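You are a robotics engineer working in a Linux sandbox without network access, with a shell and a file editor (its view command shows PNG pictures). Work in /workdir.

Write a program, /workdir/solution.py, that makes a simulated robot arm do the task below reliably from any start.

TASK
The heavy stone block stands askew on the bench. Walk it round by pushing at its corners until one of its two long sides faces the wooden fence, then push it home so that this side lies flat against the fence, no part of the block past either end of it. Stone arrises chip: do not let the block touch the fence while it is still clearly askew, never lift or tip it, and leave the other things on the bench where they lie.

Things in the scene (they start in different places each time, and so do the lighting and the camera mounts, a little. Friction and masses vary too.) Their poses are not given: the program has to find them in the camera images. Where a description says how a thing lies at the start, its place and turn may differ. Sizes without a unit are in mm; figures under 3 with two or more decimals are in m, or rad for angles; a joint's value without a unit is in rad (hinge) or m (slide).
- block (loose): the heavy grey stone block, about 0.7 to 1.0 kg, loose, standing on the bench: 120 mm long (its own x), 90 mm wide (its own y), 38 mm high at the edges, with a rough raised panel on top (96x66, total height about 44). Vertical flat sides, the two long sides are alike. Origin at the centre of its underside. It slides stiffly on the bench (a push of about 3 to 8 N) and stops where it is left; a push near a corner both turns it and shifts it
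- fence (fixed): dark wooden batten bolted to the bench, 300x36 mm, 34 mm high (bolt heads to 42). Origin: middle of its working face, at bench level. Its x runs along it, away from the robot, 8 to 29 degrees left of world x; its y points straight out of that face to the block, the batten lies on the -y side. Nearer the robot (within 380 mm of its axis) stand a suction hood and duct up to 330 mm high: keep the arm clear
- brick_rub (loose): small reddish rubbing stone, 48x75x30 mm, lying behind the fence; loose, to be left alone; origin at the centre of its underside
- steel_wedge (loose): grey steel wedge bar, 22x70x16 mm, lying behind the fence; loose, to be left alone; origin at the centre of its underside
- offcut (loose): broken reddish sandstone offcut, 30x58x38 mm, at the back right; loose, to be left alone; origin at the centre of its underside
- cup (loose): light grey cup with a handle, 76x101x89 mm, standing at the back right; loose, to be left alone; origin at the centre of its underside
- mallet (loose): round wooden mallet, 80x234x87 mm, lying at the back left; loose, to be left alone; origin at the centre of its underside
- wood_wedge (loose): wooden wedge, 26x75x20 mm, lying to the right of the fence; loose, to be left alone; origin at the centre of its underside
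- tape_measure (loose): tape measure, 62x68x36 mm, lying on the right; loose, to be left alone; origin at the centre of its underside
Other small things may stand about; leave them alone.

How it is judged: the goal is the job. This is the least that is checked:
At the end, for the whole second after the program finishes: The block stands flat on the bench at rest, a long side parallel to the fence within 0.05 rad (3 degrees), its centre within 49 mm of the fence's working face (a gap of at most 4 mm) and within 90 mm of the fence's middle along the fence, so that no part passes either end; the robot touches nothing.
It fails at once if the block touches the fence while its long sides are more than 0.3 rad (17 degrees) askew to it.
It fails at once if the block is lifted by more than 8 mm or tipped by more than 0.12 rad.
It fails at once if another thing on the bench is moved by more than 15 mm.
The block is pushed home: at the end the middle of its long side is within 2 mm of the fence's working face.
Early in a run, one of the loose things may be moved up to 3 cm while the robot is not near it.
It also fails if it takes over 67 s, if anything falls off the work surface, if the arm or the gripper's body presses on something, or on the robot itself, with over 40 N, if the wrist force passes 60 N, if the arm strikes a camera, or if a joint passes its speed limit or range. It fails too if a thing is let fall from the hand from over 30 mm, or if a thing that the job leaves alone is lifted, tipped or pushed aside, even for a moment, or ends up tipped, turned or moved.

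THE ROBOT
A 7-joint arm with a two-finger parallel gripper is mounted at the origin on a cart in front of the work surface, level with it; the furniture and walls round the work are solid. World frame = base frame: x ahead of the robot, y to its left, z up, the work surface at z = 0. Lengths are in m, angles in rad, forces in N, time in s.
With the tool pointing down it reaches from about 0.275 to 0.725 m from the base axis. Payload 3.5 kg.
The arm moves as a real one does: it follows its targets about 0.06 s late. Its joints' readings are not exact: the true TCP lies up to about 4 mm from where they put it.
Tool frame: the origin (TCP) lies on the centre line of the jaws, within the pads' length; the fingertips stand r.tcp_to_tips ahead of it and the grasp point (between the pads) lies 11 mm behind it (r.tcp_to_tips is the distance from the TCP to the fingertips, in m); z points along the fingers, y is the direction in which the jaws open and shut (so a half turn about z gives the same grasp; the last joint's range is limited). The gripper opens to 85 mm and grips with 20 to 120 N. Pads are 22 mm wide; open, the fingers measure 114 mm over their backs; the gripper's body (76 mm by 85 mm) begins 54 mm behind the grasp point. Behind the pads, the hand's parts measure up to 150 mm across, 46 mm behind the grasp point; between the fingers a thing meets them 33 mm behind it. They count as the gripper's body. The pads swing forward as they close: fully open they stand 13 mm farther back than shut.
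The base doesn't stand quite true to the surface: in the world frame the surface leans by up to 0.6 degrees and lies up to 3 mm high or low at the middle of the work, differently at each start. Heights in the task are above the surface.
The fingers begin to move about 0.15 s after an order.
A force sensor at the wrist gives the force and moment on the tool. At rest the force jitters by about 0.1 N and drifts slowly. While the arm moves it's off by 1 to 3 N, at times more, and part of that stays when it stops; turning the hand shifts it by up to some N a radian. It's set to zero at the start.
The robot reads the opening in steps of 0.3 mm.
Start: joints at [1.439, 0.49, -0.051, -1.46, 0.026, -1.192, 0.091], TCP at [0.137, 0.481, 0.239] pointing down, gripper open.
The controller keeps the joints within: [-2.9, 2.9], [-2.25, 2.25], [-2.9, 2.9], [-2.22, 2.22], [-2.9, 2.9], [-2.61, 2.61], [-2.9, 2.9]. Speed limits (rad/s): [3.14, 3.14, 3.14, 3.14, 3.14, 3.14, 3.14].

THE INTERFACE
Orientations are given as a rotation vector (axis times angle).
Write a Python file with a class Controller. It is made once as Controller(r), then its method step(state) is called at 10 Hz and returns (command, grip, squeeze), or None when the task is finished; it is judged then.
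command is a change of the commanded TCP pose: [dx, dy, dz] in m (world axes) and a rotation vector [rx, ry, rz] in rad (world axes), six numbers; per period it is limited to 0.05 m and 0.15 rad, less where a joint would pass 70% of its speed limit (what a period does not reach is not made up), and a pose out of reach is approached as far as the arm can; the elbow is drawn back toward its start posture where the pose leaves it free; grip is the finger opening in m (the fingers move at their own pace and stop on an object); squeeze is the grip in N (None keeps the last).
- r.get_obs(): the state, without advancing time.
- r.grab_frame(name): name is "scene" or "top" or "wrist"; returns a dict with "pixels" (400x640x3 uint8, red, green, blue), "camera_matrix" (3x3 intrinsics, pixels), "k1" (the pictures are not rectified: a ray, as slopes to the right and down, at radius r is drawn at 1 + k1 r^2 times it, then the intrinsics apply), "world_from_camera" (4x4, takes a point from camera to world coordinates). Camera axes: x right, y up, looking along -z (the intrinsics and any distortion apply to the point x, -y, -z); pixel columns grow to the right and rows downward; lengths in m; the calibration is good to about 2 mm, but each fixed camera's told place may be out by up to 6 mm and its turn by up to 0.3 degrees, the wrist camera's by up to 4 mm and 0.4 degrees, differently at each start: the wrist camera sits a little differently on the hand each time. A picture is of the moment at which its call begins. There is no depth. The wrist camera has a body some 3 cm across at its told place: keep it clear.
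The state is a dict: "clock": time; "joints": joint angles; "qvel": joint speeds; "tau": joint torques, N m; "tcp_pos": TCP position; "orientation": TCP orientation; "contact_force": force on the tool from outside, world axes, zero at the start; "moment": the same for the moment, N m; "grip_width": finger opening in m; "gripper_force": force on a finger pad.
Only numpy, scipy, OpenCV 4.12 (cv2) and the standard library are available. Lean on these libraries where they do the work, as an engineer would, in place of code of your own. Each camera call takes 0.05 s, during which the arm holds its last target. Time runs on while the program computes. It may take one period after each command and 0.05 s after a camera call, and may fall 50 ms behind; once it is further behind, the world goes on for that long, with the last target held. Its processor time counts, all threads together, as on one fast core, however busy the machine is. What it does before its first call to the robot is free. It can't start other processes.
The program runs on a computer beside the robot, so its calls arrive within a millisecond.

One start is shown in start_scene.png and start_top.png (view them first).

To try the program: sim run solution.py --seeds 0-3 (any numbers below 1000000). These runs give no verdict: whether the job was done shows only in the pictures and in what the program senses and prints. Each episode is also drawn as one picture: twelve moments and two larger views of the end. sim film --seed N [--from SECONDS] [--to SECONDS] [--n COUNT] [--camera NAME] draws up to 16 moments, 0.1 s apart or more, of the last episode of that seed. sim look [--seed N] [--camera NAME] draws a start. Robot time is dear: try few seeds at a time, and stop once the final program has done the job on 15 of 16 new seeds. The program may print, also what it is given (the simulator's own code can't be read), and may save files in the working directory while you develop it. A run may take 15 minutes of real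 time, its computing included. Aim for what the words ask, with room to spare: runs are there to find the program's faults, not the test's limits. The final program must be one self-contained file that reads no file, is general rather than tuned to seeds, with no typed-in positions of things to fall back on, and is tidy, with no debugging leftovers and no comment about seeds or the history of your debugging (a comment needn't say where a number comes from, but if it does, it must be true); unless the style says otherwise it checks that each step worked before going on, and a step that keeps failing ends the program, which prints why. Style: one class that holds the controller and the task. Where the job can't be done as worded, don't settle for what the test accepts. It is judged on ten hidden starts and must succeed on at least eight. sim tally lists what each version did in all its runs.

View /workdir/start_scene.png

View /workdir/start_top.png

```bash
cd /workdir; ls -la; sim --help; sim run --help; sim look --help; sim film --help; nproc; python3 -V
```

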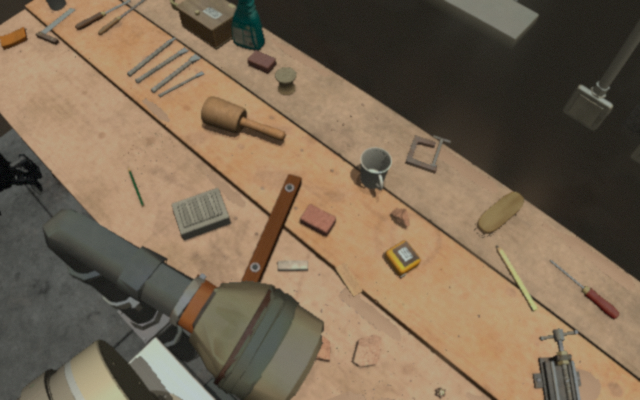

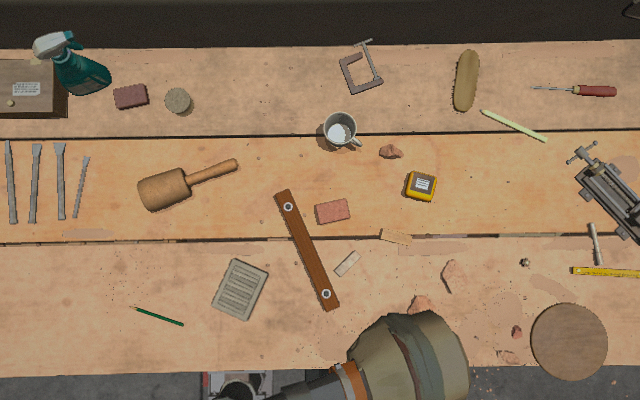

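```text
total 788
drwxr-xr-x  3 agent agent   4096 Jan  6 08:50 .
drwxr-xr-x 23 root  root    4096 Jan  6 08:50 ..
drwxr-xr-x  2 agent agent   4096 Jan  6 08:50 pics
-rw-r--r--  1 agent agent 367506 Jan  1  1970 start_scene.png
-rw-r--r--  1 agent agent 423640 Jan  1  1970 start_top.png
usage: sim [-h] {run,look,film,tally} ...

positional arguments:
  {run,look,film,tally}

options:
  -h, --help            show this help message and exit
usage: sim run [-h] [--seeds SEEDS] [--film] program

positional arguments:
  program

options:
  -h, --help     show this help message and exit
  --seeds SEEDS
  --film
usage: sim look [-h] [--seed SEED] [--camera CAMERA]

options:
  -h, --help       show this help message and exit
  --seed SEED
  --camera CAMERA
usage: sim film [-h] [--seed SEED] [--from START] [--to STOP] [--n N]
                [--camera CAMERA]

options:
  -h, --help       show this help message and exit
  --seed SEED
  --from START
  --to STOP
  --n N
  --camera CAMERA
4
Python 3.13.15
```

```bash
cd /workdir; for s in 1 2 3 4 5 6; do sim look --seed $s --camera top; done; sim look --seed 1 --camera wrist; sim look --seed 1; ls pics; sim tally
```

```text
picture: /workdir/pics/look_1.png
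picture: /workdir/pics/look_2.png
picture: /workdir/pics/look_3.png
picture: /workdir/pics/look_4.png
picture: /workdir/pics/look_5.png
picture: /workdir/pics/look_6.png
picture: /workdir/pics/look_7.png
picture: /workdir/pics/look_8.png
look_1.png
look_2.png
look_3.png
look_4.png
look_5.png
look_6.png
look_7.png
look_8.png
no runs yet
```

```bash
cd /workdir; python3 -c "
import cv2,numpy as np
im=[cv2.imread(f'pics/look_{i}.png') for i in range(1,9)]
print([i.shape for i in im])
im=[cv2.resize(i,(640,400)) for i in im]
cv2.imwrite('m.png',np.vstack([np.hstack(im[i:i+2]) for i in range(0,8,2)]))"
```

View /workdir/m.png

```text
[(400, 640, 3), (400, 640, 3), (400, 640, 3), (400, 640, 3), (400, 640, 3), (400, 640, 3), (400, 640, 3), (400, 640, 3)]
```

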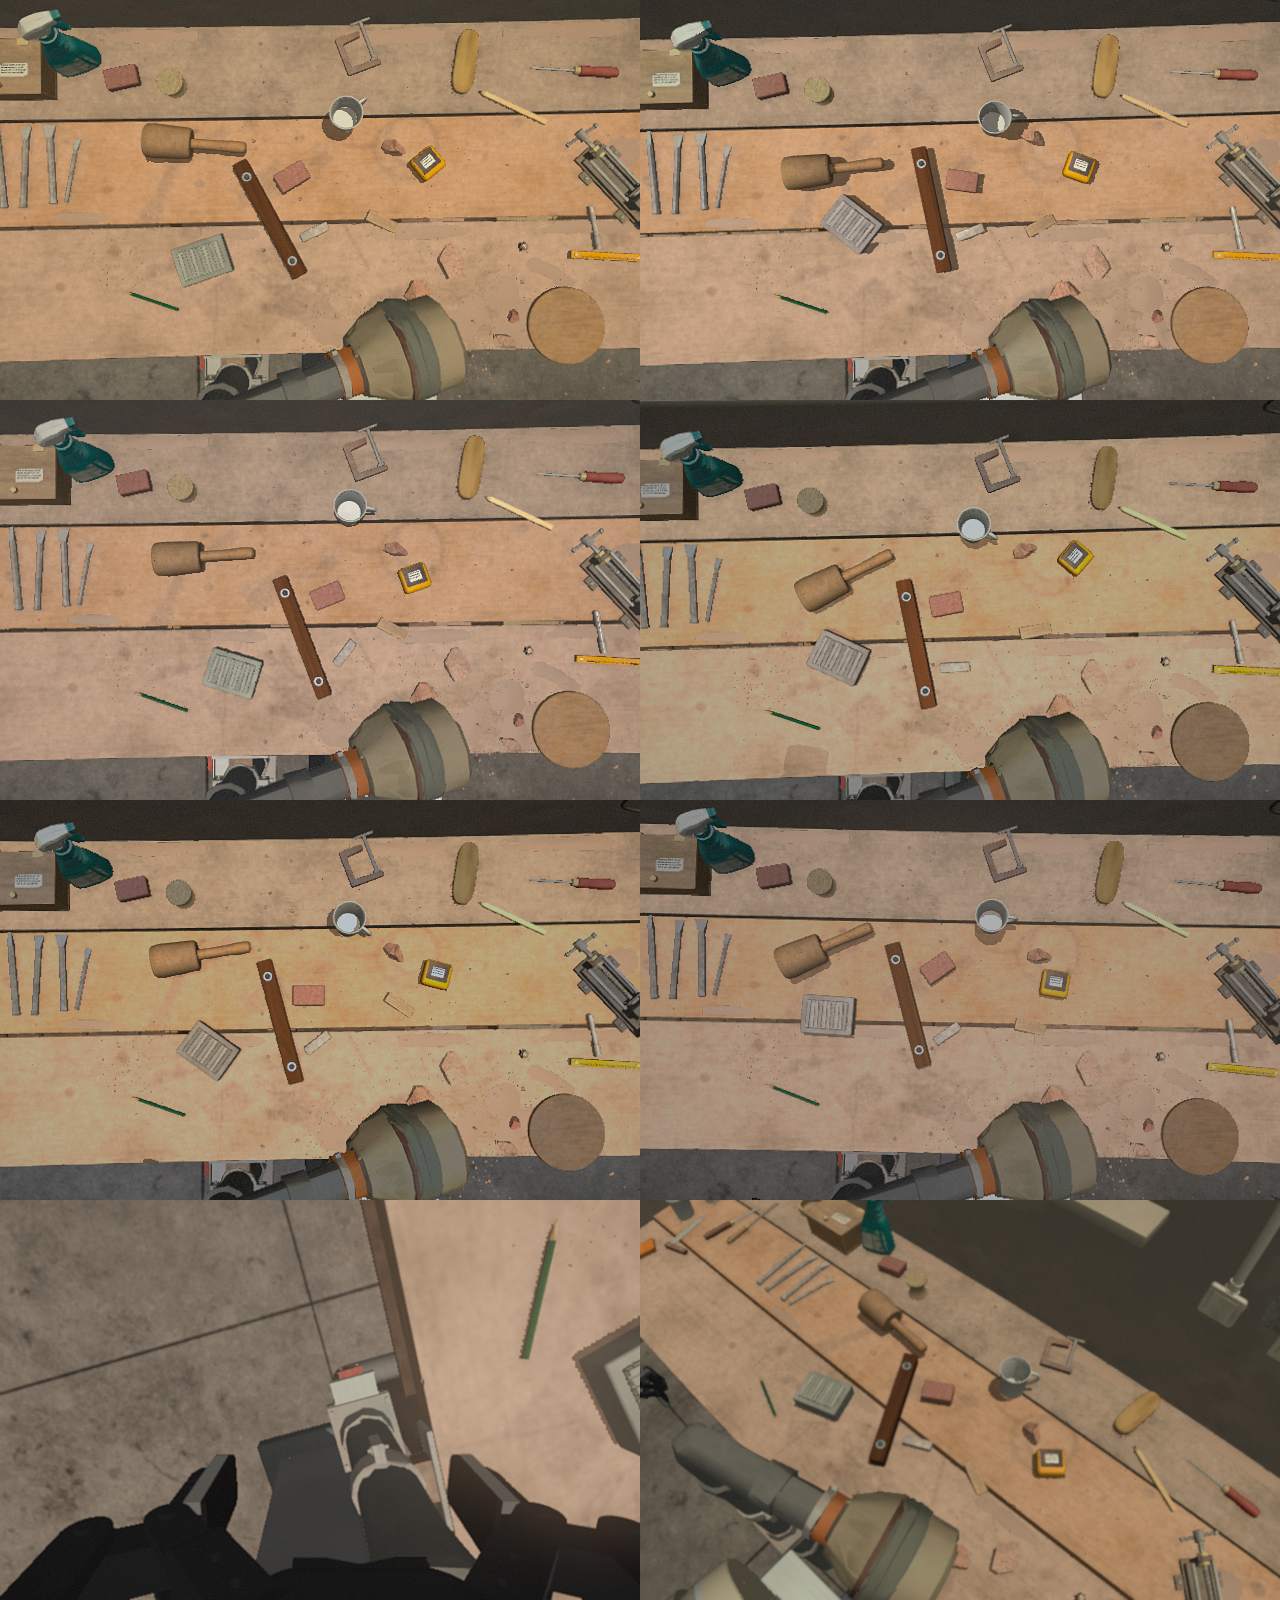

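```bash
cd /workdir; mkdir -p d; cat > probe.py <<'E'
import pickle,time,os,numpy as np
class Controller:
    def __init__(s,r):
        s.r=r
        print([a for a in dir(r) if not a.startswith('_')], r.tcp_to_tips)
    def step(s,st):
        f={n:s.r.grab_frame(n) for n in('top','scene','wrist')}
        n=len(os.listdir('d'))
        pickle.dump((st,f),open(f'd/p{n}.pkl','wb'))
        if n==0:
            print(st)
            for k,v in f.items(): print(k,{a:b for a,b in v.items() if a!='pixels'})
        return None
E
sim run probe.py --seeds 0-7; ls d
```

```text
seed 0: ran (1.45 s)
  peaks (forces smoothed over 0.04 s; joint_speed as a share of its limit): {'wrist_N': 0.06, 'joint_speed': 0.0}
  printed:
    ['Unreachable', 'get_obs', 'grab_frame', 'tcp_to_tips'] 0.008
seed 1: ran (1.45 s)
  peaks (forces smoothed over 0.04 s; joint_speed as a share of its limit): {'wrist_N': 0.06, 'joint_speed': 0.0}
  printed:
    ['Unreachable', 'get_obs', 'grab_frame', 'tcp_to_tips'] 0.008
    {'clock': 0.0, 'joints': array([ 1.43952085,  0.48995781, -0.04889343, -1.46021385,  0.02672974,
           -1.19230144,  0.09109023]), 'qvel': array([ 0.0009967 , -0.00035395,  0.00225308,  0.00131706,  0.00138481,
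            0.00021383,  0.00026853]), 'tau': array([-8.04840335e-01, -7.47850223e+01, -7.65469526e+00,  2.72922422e+01,
           -2.00431369e+00,  2.56114564e-02,  7.12624223e-03]), 'tcp_pos': array([0.13537291, 0.48136998, 0.23898757]), 'orientation': array([-2.50440286e+00, -1.89479126e+00,  2.26280211e-03]), 'contact_force': array([0., 0., 0.]), 'moment': array([ 0.00241454, -0.00552436,  0.00163444]), 'gripper_force': 0.0, 'grip_width': 0.085412}
    top {'camera_matrix': array([[568.13509811,   0.        , 326.29956502],
           [  0.        , 568.13509811, 191.63795855],
           [  0.        ,   0.        ,   1.        ]]), 'k1': 0.04989540377921372, 'world_from_camera': array([[-0.019252  ,  0.99919148, -0.03529505,  0.55310079],
           [-0.99979396, -0.01901241,  0.00711134,  0.10385056],
           [ 0.00643454,  0.03542469,  0.99935163,  1.34424429],
           [ 0.        ,  0.        ,  0.        ,  1.        ]])}
    scene {'camera_matrix': array([[473.5927245 ,   0.        , 315.78489642],
           [  0.        , 473.5927245 , 203.12933951],
           [  0.        ,   0.        ,   1.        ]]), 'k1': -0.13524221803192743, 'world_from_camera': array([[ 0.64876779,  0.66557239, -0.36893596,  0.22734949],
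           [-0.76094559,  0.56237037, -0.32357593, -0.25583557],
           [-0.00788455,  0.49066583,  0.87131216,  1.01383365],
           [ 0.        ,  0.        ,  0.        ,  1.        ]])}
    wrist {'camera_matrix': array([[350.20568384,   0.        , 319.60086026],
           [  0.        , 350.20568384, 196.71971497],
           [  0.        ,   0.        ,   1.        ]]), 'k1': 0.01422987674264847, 'world_from_camera': array([[ 0.96258808,  0.26108085,  0.07253255,  0.14242481],
           [-0.27096314,  0.92919735,  0.25133894,  0.54848649],
           [-0.00177727, -0.26158952,  0.96517758,  0.37341023],
           [ 0.        ,  0.        ,  0.        ,  1.        ]])}
seed 2: ran (1.45 s)
  peaks (forces smoothed over 0.04 s; joint_speed as a share of its limit): {'wrist_N': 0.06, 'joint_speed': 0.0}
  printed:
    ['Unreachable', 'get_obs', 'grab_frame', 'tcp_to_tips'] 0.008
seed 3: ran (1.45 s)
  peaks (forces smoothed over 0.04 s; joint_speed as a share of its limit): {'wrist_N': 0.06, 'joint_speed': 0.0}
  printed:
    ['Unreachable', 'get_obs', 'grab_frame', 'tcp_to_tips'] 0.008
seed 4: ran (1.45 s)
  peaks (forces smoothed over 0.04 s; joint_speed as a share of its limit): {'wrist_N': 0.06, 'joint_speed': 0.0}
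  printed:
    ['Unreachable', 'get_obs', 'grab_frame', 'tcp_to_tips'] 0.008
seed 5: ran (1.45 s)
  peaks (forces smoothed over 0.04 s; joint_speed as a share of its limit): {'wrist_N': 0.06, 'joint_speed': 0.0}
  printed:
    ['Unreachable', 'get_obs', 'grab_frame', 'tcp_to_tips'] 0.008
seed 6: ran (1.45 s)
  peaks (forces smoothed over 0.04 s; joint_speed as a share of its limit): {'wrist_N': 0.06, 'joint_speed': 0.0}
  printed:
    ['Unreachable', 'get_obs', 'grab_frame', 'tcp_to_tips'] 0.008
seed 7: ran (1.45 s)
  peaks (forces smoothed over 0.04 s; joint_speed as a share of its limit): {'wrist_N': 0.06, 'joint_speed': 0.0}
  printed:
    ['Unreachable', 'get_obs', 'grab_frame', 'tcp_to_tips'] 0.008
8 run
p0.pkl
p1.pkl
p2.pkl
p3.pkl
p4.pkl
p5.pkl
p6.pkl
p7.pkl
```

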